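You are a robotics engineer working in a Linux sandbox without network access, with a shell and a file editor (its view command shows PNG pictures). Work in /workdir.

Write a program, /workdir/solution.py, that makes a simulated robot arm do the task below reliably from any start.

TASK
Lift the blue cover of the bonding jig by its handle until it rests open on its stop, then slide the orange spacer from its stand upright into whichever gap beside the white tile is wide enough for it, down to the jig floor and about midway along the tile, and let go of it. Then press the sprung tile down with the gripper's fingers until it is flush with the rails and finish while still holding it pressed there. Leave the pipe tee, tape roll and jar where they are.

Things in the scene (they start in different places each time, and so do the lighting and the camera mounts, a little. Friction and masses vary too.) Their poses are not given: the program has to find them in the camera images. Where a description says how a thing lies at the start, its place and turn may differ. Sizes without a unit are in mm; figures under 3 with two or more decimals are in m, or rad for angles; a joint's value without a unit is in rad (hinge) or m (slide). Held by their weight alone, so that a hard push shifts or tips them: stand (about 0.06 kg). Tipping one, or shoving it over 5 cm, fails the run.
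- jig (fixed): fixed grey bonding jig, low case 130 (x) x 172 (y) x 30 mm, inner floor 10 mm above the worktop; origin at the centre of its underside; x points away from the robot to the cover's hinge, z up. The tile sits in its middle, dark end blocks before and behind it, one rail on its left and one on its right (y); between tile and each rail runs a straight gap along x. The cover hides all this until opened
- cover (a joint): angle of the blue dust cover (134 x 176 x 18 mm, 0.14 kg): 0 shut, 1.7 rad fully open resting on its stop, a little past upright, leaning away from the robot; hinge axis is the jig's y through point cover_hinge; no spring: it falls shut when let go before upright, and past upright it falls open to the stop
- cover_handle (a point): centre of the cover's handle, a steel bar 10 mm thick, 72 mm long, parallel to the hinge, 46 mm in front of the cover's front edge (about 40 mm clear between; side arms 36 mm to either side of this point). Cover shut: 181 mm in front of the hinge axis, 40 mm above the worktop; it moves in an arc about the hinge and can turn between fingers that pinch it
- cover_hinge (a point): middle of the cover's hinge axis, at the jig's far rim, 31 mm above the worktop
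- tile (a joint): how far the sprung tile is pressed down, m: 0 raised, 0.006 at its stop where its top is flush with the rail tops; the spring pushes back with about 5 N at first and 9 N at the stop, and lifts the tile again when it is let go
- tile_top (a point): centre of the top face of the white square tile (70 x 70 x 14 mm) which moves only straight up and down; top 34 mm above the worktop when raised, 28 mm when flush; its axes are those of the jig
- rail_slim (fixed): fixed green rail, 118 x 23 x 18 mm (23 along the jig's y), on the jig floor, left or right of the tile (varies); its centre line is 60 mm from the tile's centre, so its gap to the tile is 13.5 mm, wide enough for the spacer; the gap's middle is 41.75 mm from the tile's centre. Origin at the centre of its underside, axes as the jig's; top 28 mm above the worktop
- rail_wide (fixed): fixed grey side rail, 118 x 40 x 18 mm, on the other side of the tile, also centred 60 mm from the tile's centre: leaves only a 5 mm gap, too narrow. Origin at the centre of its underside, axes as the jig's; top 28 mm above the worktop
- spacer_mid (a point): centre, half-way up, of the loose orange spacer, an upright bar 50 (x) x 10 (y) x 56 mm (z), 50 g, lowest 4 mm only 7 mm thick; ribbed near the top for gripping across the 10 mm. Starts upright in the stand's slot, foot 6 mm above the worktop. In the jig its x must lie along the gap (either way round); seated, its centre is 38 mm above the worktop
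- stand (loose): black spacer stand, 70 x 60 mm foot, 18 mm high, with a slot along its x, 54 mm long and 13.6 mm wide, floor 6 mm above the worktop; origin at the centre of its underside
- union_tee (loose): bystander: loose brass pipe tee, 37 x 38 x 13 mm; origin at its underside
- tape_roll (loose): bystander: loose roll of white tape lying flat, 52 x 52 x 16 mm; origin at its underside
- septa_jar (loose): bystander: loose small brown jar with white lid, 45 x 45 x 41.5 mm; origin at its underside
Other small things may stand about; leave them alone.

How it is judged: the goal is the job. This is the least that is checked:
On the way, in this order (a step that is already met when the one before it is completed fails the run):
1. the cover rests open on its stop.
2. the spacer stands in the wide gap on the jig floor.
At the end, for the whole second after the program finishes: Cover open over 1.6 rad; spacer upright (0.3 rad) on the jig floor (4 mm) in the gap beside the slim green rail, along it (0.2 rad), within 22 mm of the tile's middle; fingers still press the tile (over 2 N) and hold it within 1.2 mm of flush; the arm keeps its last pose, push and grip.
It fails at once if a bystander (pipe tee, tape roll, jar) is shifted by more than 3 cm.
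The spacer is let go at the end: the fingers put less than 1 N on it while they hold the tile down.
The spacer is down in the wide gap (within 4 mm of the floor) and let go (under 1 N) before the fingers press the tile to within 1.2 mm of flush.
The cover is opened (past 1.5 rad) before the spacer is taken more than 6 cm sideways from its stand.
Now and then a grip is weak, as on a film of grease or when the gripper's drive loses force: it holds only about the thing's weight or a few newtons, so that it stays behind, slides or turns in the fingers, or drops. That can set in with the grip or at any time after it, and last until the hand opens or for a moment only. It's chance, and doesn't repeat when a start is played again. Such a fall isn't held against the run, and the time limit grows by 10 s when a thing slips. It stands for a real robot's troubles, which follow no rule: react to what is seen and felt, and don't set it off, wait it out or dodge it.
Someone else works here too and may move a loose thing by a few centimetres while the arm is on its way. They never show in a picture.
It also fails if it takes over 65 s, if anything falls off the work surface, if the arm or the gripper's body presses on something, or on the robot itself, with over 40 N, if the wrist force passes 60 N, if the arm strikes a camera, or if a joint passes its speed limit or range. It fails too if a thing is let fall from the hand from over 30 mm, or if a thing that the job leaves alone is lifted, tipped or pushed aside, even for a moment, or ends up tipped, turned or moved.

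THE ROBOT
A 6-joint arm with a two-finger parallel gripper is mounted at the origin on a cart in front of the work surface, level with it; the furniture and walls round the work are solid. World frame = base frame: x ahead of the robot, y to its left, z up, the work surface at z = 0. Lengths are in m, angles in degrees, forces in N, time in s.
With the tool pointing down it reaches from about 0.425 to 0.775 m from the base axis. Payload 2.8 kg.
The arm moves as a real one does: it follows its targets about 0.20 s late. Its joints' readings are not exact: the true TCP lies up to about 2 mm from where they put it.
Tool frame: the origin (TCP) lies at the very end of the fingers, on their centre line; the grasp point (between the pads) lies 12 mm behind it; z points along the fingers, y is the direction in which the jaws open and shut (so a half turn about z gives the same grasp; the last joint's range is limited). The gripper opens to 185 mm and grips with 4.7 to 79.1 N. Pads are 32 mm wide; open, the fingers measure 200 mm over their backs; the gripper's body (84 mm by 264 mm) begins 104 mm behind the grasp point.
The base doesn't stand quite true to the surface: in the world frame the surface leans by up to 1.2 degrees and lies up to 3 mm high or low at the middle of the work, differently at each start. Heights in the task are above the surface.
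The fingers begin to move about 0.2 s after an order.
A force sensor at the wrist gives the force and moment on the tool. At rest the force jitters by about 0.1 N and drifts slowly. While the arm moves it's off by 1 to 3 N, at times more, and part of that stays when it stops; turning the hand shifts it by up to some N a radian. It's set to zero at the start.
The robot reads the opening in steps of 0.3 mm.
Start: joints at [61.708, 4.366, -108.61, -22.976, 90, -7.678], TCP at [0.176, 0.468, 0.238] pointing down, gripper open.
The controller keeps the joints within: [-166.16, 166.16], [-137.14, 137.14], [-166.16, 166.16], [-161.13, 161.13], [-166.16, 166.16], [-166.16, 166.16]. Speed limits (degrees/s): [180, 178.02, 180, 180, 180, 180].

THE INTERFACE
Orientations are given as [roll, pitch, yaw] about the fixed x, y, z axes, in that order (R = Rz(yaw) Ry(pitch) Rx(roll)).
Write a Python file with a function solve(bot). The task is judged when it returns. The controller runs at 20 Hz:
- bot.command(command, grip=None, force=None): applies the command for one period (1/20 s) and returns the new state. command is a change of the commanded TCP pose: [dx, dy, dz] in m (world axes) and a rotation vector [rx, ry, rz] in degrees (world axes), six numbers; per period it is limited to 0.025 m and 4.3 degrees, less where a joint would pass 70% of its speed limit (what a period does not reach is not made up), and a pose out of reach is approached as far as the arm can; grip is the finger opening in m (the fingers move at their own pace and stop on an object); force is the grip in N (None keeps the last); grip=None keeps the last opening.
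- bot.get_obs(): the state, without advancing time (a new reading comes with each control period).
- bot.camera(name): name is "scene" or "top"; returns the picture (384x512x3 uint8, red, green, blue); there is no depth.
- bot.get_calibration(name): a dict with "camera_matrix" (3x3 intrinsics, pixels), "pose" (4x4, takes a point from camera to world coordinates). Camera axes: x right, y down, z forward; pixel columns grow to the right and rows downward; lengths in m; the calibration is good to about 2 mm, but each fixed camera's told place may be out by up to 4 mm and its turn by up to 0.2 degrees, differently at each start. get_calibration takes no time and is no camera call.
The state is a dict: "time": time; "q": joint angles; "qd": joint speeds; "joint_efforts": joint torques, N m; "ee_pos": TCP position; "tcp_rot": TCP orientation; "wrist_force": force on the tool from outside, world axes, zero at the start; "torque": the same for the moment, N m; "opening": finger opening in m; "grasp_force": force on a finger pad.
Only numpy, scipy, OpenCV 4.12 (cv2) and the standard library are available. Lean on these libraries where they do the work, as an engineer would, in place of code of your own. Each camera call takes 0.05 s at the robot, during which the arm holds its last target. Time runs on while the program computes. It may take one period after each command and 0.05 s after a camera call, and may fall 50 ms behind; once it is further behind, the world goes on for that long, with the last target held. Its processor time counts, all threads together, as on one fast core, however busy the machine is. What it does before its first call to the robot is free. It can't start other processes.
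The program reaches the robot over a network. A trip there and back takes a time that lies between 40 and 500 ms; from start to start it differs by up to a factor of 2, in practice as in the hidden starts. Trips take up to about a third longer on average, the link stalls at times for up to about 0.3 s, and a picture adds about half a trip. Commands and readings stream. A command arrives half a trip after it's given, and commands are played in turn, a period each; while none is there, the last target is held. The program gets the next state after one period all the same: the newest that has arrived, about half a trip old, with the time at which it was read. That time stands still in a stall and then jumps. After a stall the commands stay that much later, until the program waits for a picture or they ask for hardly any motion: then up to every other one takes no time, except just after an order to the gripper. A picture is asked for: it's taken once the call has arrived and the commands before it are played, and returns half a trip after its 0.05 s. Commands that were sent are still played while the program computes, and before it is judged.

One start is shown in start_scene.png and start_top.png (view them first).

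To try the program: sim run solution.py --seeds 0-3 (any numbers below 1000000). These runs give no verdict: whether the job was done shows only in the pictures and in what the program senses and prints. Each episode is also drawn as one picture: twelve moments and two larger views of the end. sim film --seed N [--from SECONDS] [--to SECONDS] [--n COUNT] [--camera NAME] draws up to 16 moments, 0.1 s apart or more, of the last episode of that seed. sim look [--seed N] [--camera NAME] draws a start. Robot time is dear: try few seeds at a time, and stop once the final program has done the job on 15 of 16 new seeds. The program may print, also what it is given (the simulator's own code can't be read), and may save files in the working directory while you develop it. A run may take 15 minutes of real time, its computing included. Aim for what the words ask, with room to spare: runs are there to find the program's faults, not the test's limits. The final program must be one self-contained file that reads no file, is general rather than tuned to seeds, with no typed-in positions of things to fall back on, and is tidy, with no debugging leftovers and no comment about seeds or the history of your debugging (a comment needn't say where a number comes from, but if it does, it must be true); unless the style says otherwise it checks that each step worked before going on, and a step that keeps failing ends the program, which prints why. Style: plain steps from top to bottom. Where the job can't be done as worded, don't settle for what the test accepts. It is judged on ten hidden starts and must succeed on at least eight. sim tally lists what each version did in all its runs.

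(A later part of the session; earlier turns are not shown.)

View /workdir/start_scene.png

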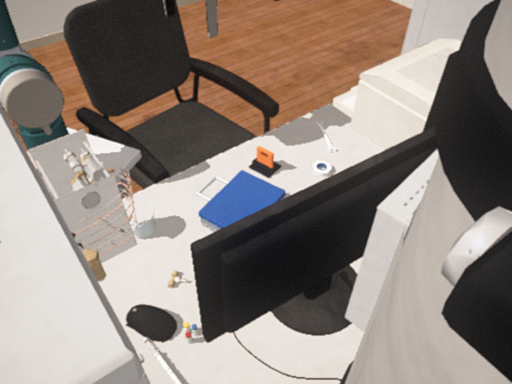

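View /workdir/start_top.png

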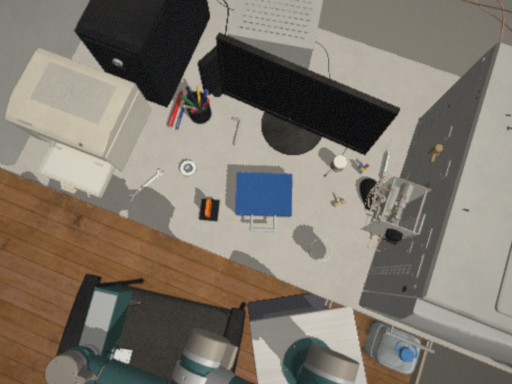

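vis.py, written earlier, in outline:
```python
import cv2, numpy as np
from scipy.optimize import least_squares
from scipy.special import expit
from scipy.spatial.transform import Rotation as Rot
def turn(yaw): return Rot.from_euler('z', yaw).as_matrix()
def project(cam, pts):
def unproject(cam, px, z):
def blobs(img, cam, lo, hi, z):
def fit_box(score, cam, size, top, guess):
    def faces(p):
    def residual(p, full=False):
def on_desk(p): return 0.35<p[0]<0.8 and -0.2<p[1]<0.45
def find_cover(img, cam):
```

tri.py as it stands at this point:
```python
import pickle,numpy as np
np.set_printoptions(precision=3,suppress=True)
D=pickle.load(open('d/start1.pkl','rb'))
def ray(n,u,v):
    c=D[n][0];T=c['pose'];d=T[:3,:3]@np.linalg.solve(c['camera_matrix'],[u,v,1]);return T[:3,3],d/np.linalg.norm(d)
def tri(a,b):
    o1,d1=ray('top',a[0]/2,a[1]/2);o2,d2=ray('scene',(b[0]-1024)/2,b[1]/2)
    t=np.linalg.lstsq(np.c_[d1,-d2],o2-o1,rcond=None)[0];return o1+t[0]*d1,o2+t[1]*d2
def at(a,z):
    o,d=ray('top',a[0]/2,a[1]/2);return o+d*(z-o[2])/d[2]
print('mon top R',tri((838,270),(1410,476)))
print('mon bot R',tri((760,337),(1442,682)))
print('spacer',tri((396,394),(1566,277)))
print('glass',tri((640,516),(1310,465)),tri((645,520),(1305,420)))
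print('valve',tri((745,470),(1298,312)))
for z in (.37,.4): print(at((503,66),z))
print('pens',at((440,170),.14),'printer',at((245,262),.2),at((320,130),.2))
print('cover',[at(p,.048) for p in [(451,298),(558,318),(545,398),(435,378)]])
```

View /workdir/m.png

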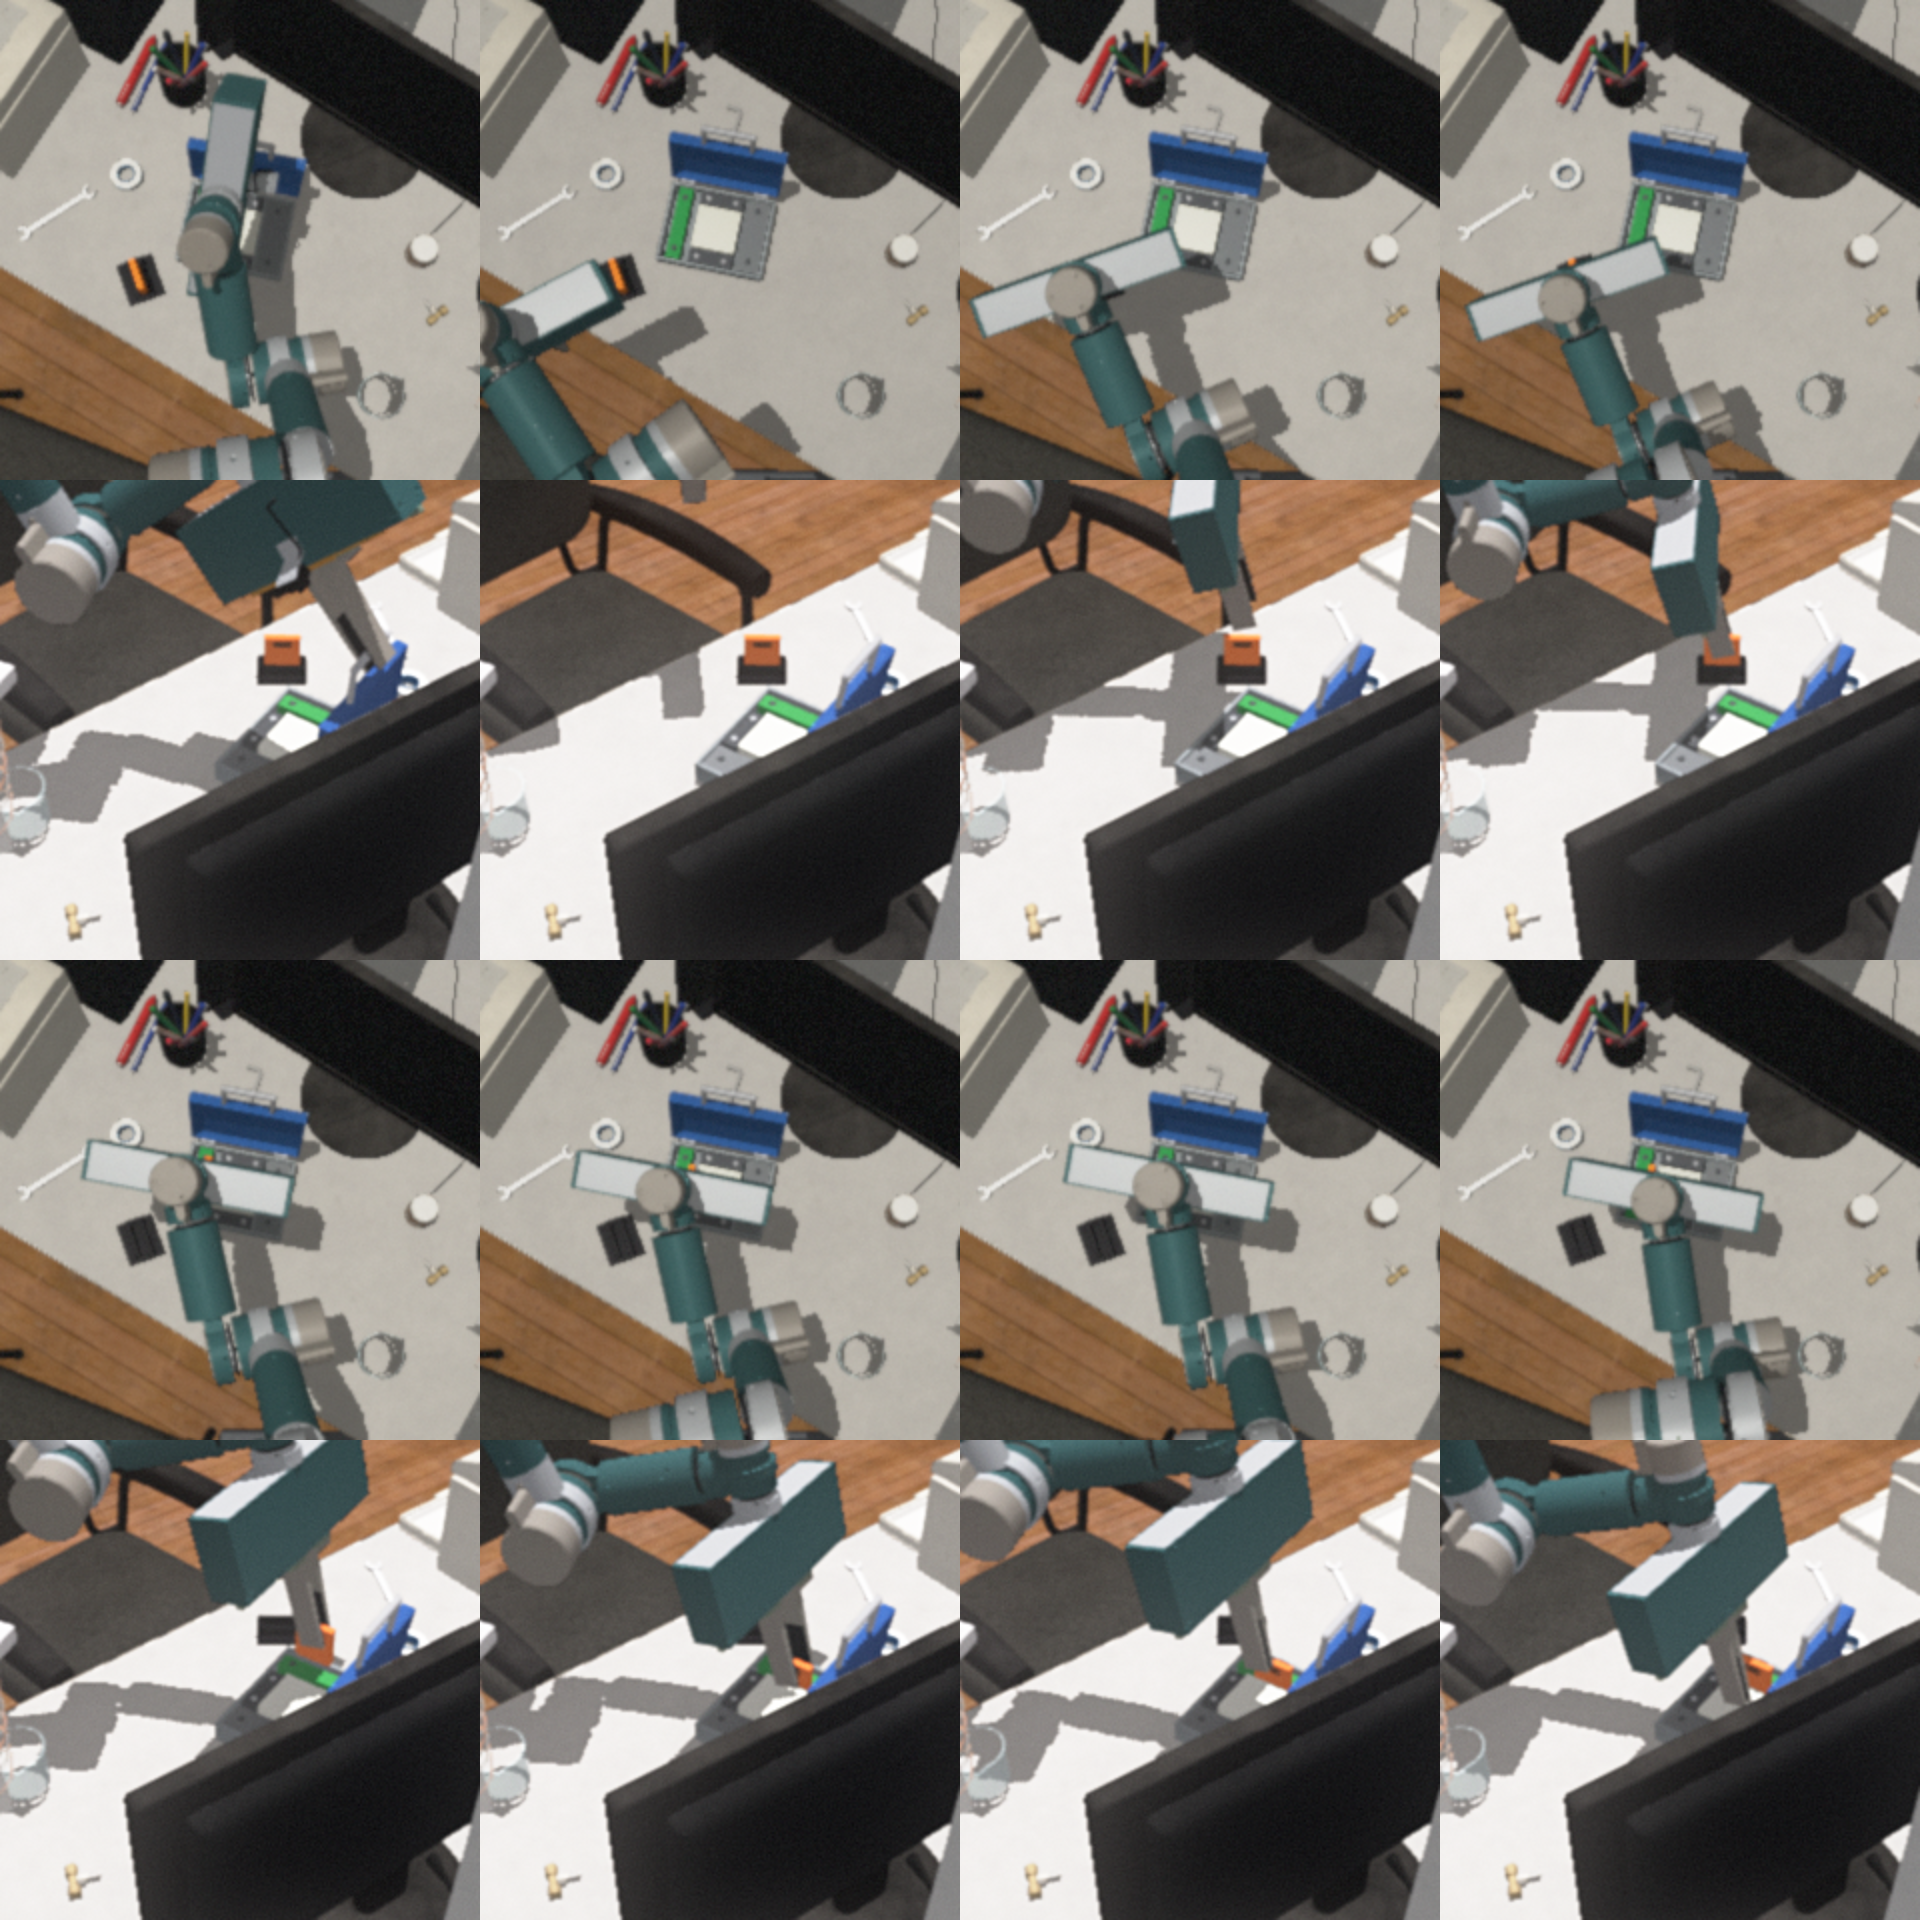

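```bash
cd /workdir; cat > kin.py <<'E'
import pickle,numpy as np,cv2
from vis import *
np.set_printoptions(precision=4,suppress=True,linewidth=200)
cams,pics,LOG,c,yaw=pickle.load(open('d/ex_0.591.pkl','rb'))
Q=np.radians([o['q'] for o in LOG]);P=np.array([o['ee_pos'] for o in LOG]);Z=Rot.from_euler('xyz',[o['tcp_rot'] for o in LOG],degrees=True).as_matrix()[:,:,2]
def basis(q,z):
    r=np.array([np.cos(q[0]),np.sin(q[0]),0]);t=np.array([-r[1],r[0],0]);k=np.array([0,0,1.])
    d=lambda a:r*np.sin(a)+k*np.cos(a)
    return np.array([k,d(q[1]),d(q[1]-q[2]),t,d(q[1]-q[2]+q[3]),z]).T
A=np.vstack([basis(q,z) for q,z in zip(Q,Z)])
x=np.linalg.lstsq(A,P.ravel(),rcond=None)[0];print(x,np.abs(A@x-P.ravel()).max())
out=[]
for k,t in (('top',18.5),('press',41),('hover',24.3)):
    i=np.argmin([abs(o['time']-t) for o in LOG]);B=basis(Q[i],Z[i]);pts=np.cumsum(B*x,1).T;print(k,pts)
    row=[]
    for n in cams:
        im=cv2.resize(pics[k][n],None,fx=2,fy=2)
        for p in list(pts)+[pts[2]-B[:,3]*d for d in (.05,.1)]: cv2.circle(im,tuple((project(cams[n],p)*2+.5).astype(int)),3,(255,0,0),-1)
        row.append(im)
    out.append(np.hstack(row))
cv2.imwrite('m.png',np.vstack(out[:2])[...,::-1])
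D=pickle.load(open('d/start1.pkl','rb'))
cv2.imwrite('m2.png',np.hstack([cv2.resize(D['top'][1][0][170:350,330:480],None,fx=6,fy=6,interpolation=cv2.INTER_CUBIC),cv2.resize(D['scene'][1][0][110:290,10:160],None,fx=6,fy=6,interpolation=cv2.INTER_CUBIC)])[...,::-1])
E
python kin.py
```

View /workdir/m.png

View /workdir/m2.png

```text
[0.2636 0.3639 0.2775 0.0668 0.2123 0.2796] 6.38378239159465e-16
top [[0.     0.     0.2636]
 [0.2392 0.0388 0.5351]
 [0.3554 0.0576 0.2838]
 [0.3447 0.1236 0.2838]
 [0.5091 0.1503 0.4154]
 [0.6859 0.1161 0.2014]]
press [[0.     0.     0.2636]
 [0.2558 0.0398 0.5193]
 [0.3251 0.0505 0.2509]
 [0.3149 0.1165 0.2509]
 [0.5179 0.1481 0.3043]
 [0.591  0.1344 0.0347]]
hover [[0.     0.     0.2636]
 [0.1763 0.0771 0.5725]
 [0.2826 0.1236 0.3204]
 [0.2559 0.1848 0.3204]
 [0.4438 0.267  0.3752]
 [0.5114 0.2927 0.1051]]
```

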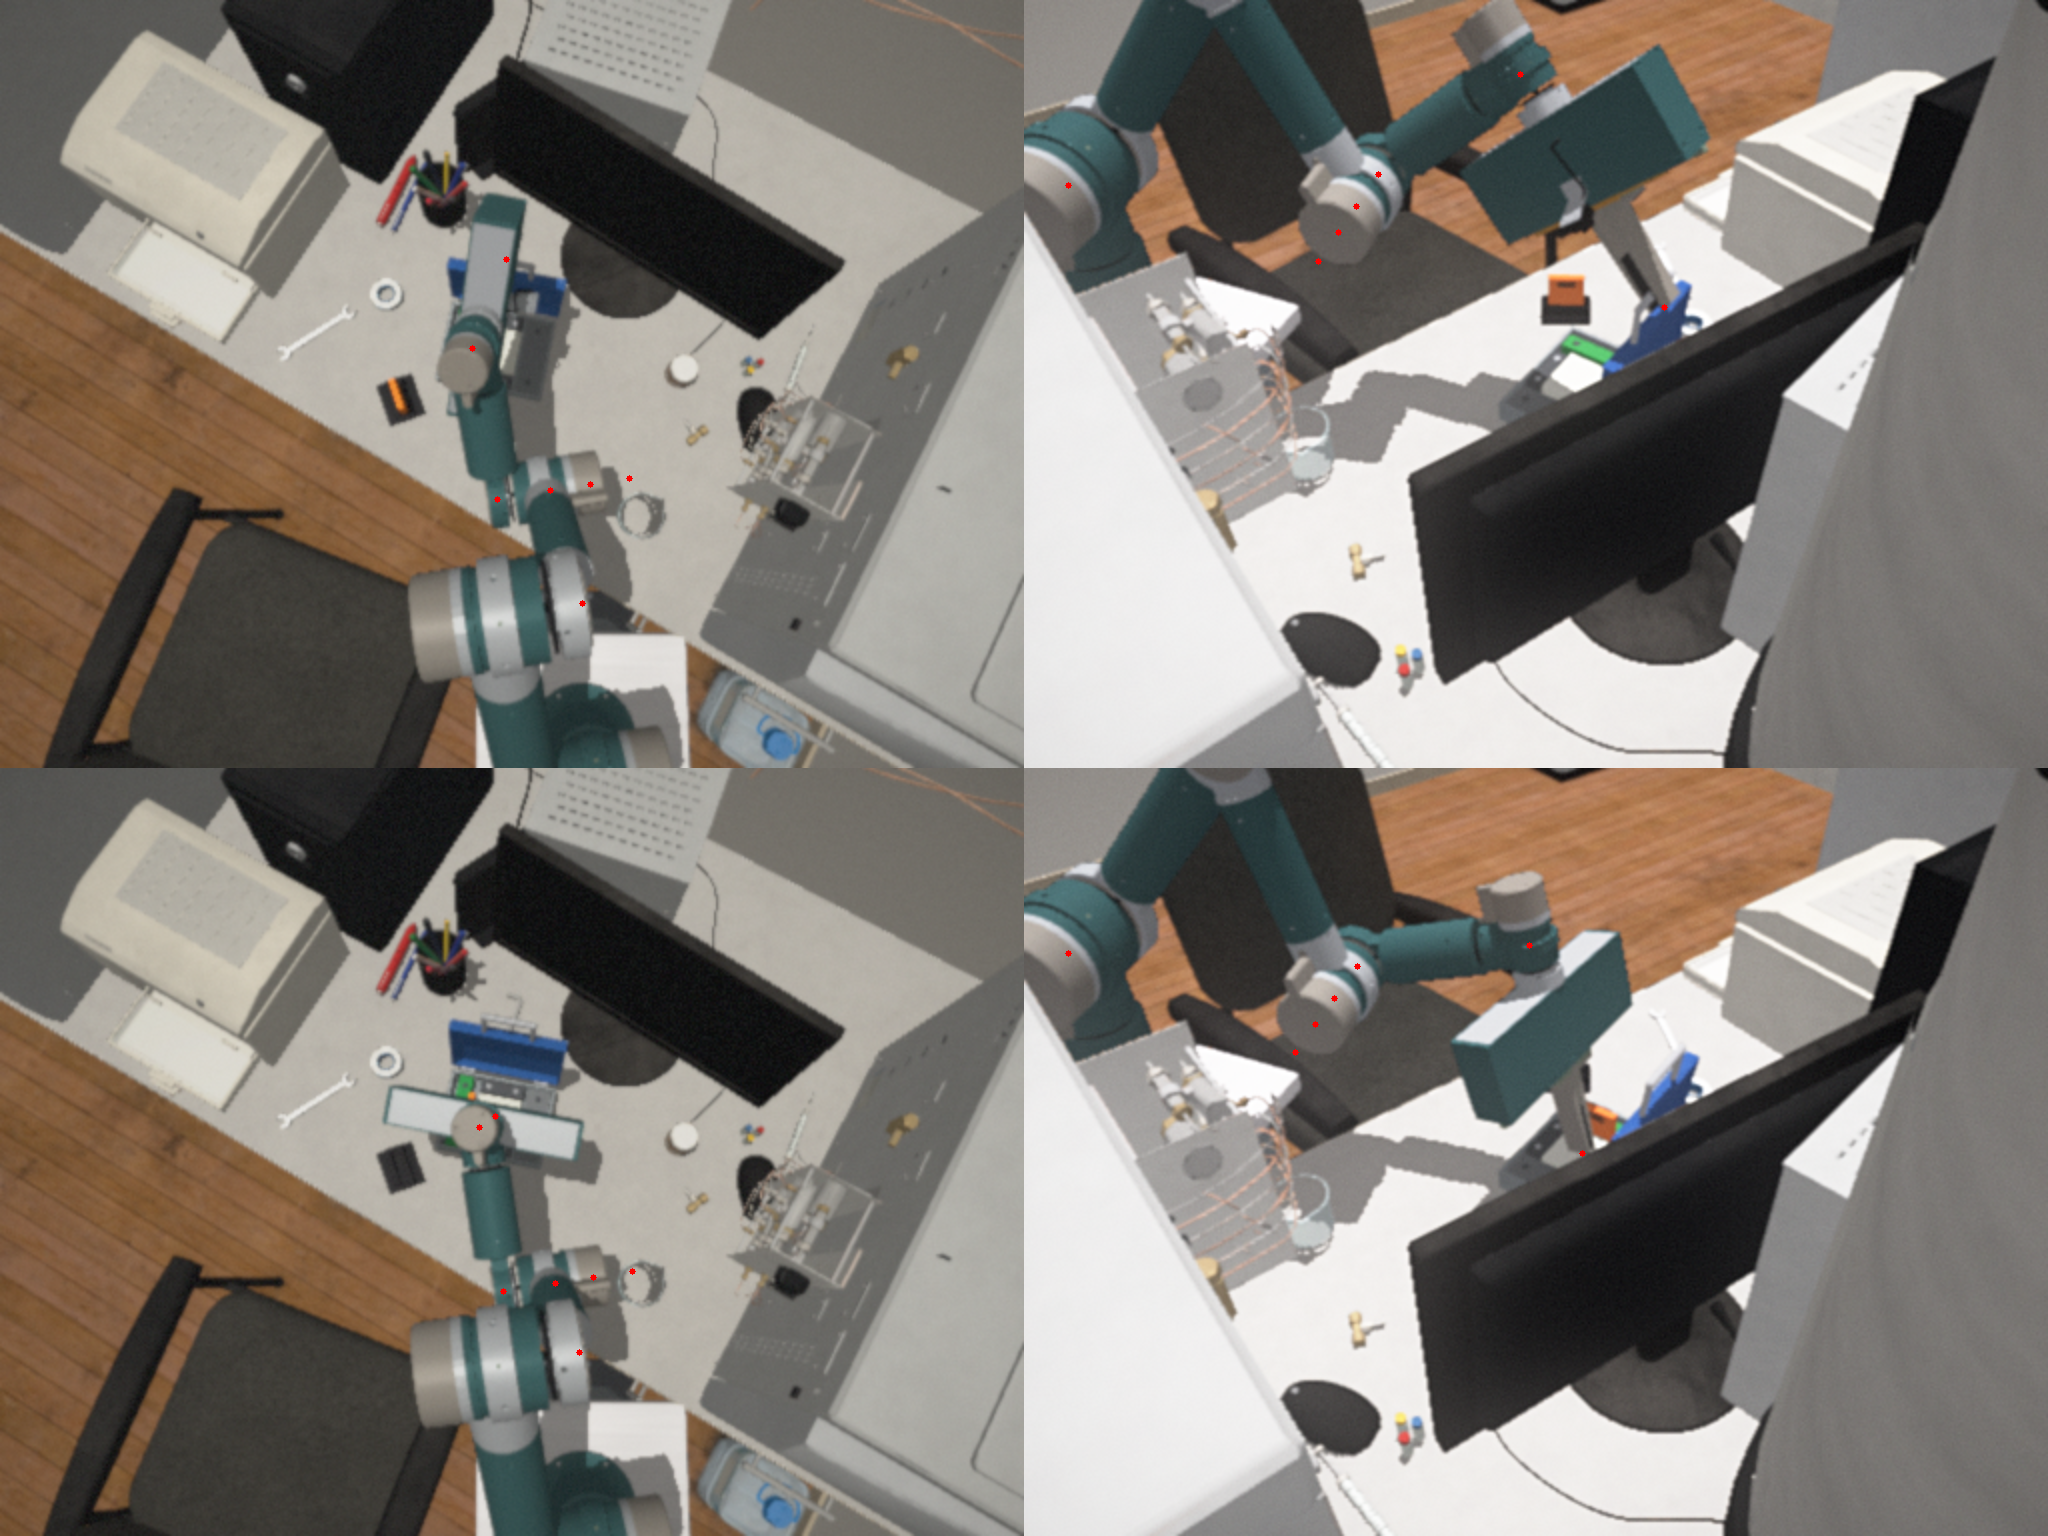

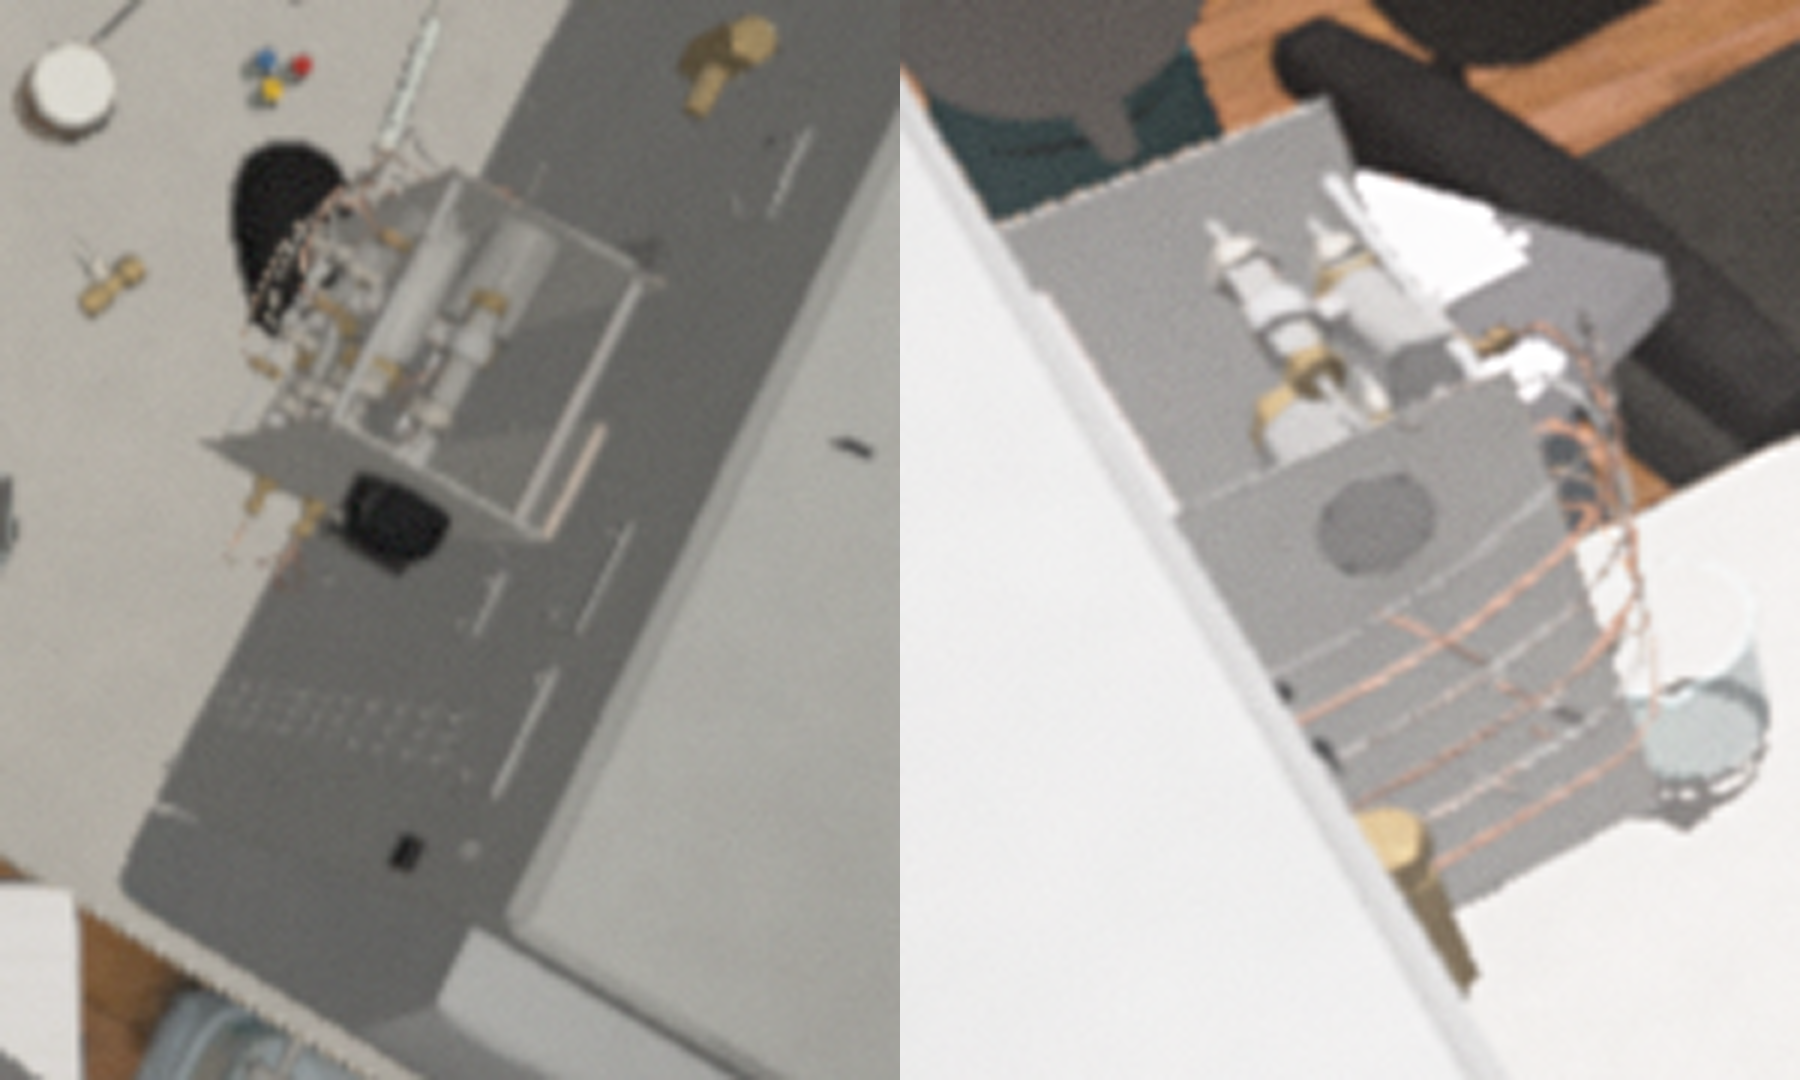

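```bash
cd /workdir; cat >> tri.py <<'E'
T=lambda x,y:(2*(330+x/6),2*(170+y/6)); S=lambda x,y:(1024+2*(10+(x-900)/6),2*(110+y/6))
print('box near top',tri(T(335,420),S(1328,97)))
print('box far top',tri(T(455,175),S(1520,370)))
print('box far top wall',tri(T(640,275),S(1178,520)))
print('box far bottom',tri(T(330,215),S(1650,810)))
for z in (.1,.15,.2,.25): print(at(T(203,440),z), at(T(245,330),z))
print('gc corner',at(T(125,885),0),at(T(570,0),0))
E
python tri.py | tail -9
cat > probe2.py <<'E'
import pickle
def solve(bot):
    c=bot.get_calibration('top'); im=bot.camera('top'); s=bot.camera('scene')
    p=find_cover(im,c)[0][0]; q=find_spacer(im,c)
    print(np.round(p,3),np.round(q[0],3),round(q[1],2))
    pickle.dump({'top':(c,[im]),'scene':(bot.get_calibration('scene'),[s])},open(f'd/s_{p[0]:.4f}_{p[1]:.4f}.pkl','wb'))
E
(sed '/^if __name__/,$d' vis.py; sed '/^LOG/,$d' ex.py; cat probe2.py) > e2.py; sim run e2.py --seeds 6-29 | grep -E "^seed .*ran|\[" | grep -v peaks | paste - -
```

```text
box near top (array([ 0.363, -0.188,  0.389]), array([ 0.364, -0.187,  0.388]))
box far top (array([ 0.459, -0.246,  0.371]), array([ 0.461, -0.244,  0.37 ]))
box far top wall (array([ 0.42 , -0.315,  0.369]), array([ 0.418, -0.317,  0.37 ]))
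box far bottom (array([ 0.466, -0.246,  0.206]), array([ 0.463, -0.249,  0.206]))
[ 0.37 -0.21  0.1 ] [ 0.424 -0.233  0.1  ]
[ 0.367 -0.197  0.15 ] [ 0.419 -0.22   0.15 ]
[ 0.365 -0.185  0.2  ] [ 0.414 -0.206  0.2  ]
[ 0.362 -0.173  0.25 ] [ 0.41  -0.193  0.25 ]
gc corner [ 0.15  -0.184  0.   ] [ 0.614 -0.446  0.   ]
seed 6: ran (1.62 s)	    [ 0.527  0.125 -0.025] [ 0.502  0.286 -0.734] 0.14
seed 7: ran (1.72 s)	    [ 0.583  0.142 -0.095] [0.443 0.259 0.791] 0.17
seed 8: ran (1.68 s)	    [0.535 0.031 0.156] [ 0.564  0.291 -0.386] 0.3
seed 9: ran (1.75 s)	    [0.6   0.104 0.152] [ 0.475  0.285 -0.286] 0.2
seed 10: ran (1.73 s)	    [ 0.554  0.045 -0.131] [ 0.514  0.255 -0.476] 0.16
seed 11: ran (1.62 s)	    [ 0.546  0.171 -0.181] [0.543 0.334 0.428] 0.15
seed 12: ran (1.73 s)	    [ 0.544  0.016 -0.117] [ 0.553  0.312 -0.074] 0.15
seed 13: ran (1.64 s)	    [ 0.537  0.164 -0.081] [0.524 0.347 0.017] 0.12
seed 14: ran (1.67 s)	    [ 0.554 -0.054  0.193] [ 0.472  0.237 -0.584] 0.19
seed 15: ran (1.62 s)	    [ 0.588  0.109 -0.176] [ 0.654  0.252 -0.068] 0.18
seed 16: ran (1.65 s)	    [ 0.544  0.077 -0.038] [0.513 0.239 0.196] 0.17
seed 17: ran (1.7 s)	    [ 0.573  0.073 -0.032] [0.514 0.371 0.133] 0.22
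seed 18: ran (1.62 s)	    [ 0.551  0.06  -0.158] [0.532 0.309 0.586] 0.2
seed 19: ran (1.67 s)	    [ 0.528  0.037 -0.167] [ 0.57   0.286 -0.275] 0.14
seed 20: ran (1.7 s)	    [ 0.536 -0.027  0.041] [0.502 0.213 0.447] 0.19
seed 21: ran (1.58 s)	    [ 0.531  0.137 -0.156] [ 0.534  0.316 -0.125] 0.13
seed 22: ran (1.59 s)	    [ 0.53  -0.048  0.096] [0.554 0.18  0.085] 0.19
seed 23: ran (1.61 s)	    [ 0.52   0.196 -0.148] [ 0.5    0.348 -0.052] 0.2
seed 24: ran (1.69 s)	    [0.581 0.105 0.03 ] [ 0.488  0.272 -0.228] 0.11
seed 25: ran (1.61 s)	    [ 0.536  0.025 -0.029] [ 0.564  0.235 -0.182] 0.12
seed 26: ran (1.7 s)	    [ 0.539 -0.076  0.124] [0.573 0.23  0.158] 0.12
seed 27: ran (1.65 s)	    [ 0.535  0.081 -0.05 ] [0.555 0.251 0.239] 0.15
seed 28: ran (1.67 s)	    [ 0.578  0.088 -0.178] [ 0.57   0.249 -0.368] 0.11
seed 29: ran (1.64 s)	    [ 0.538 -0.021 -0.07 ] [0.535 0.217 0.437] 0.18
```

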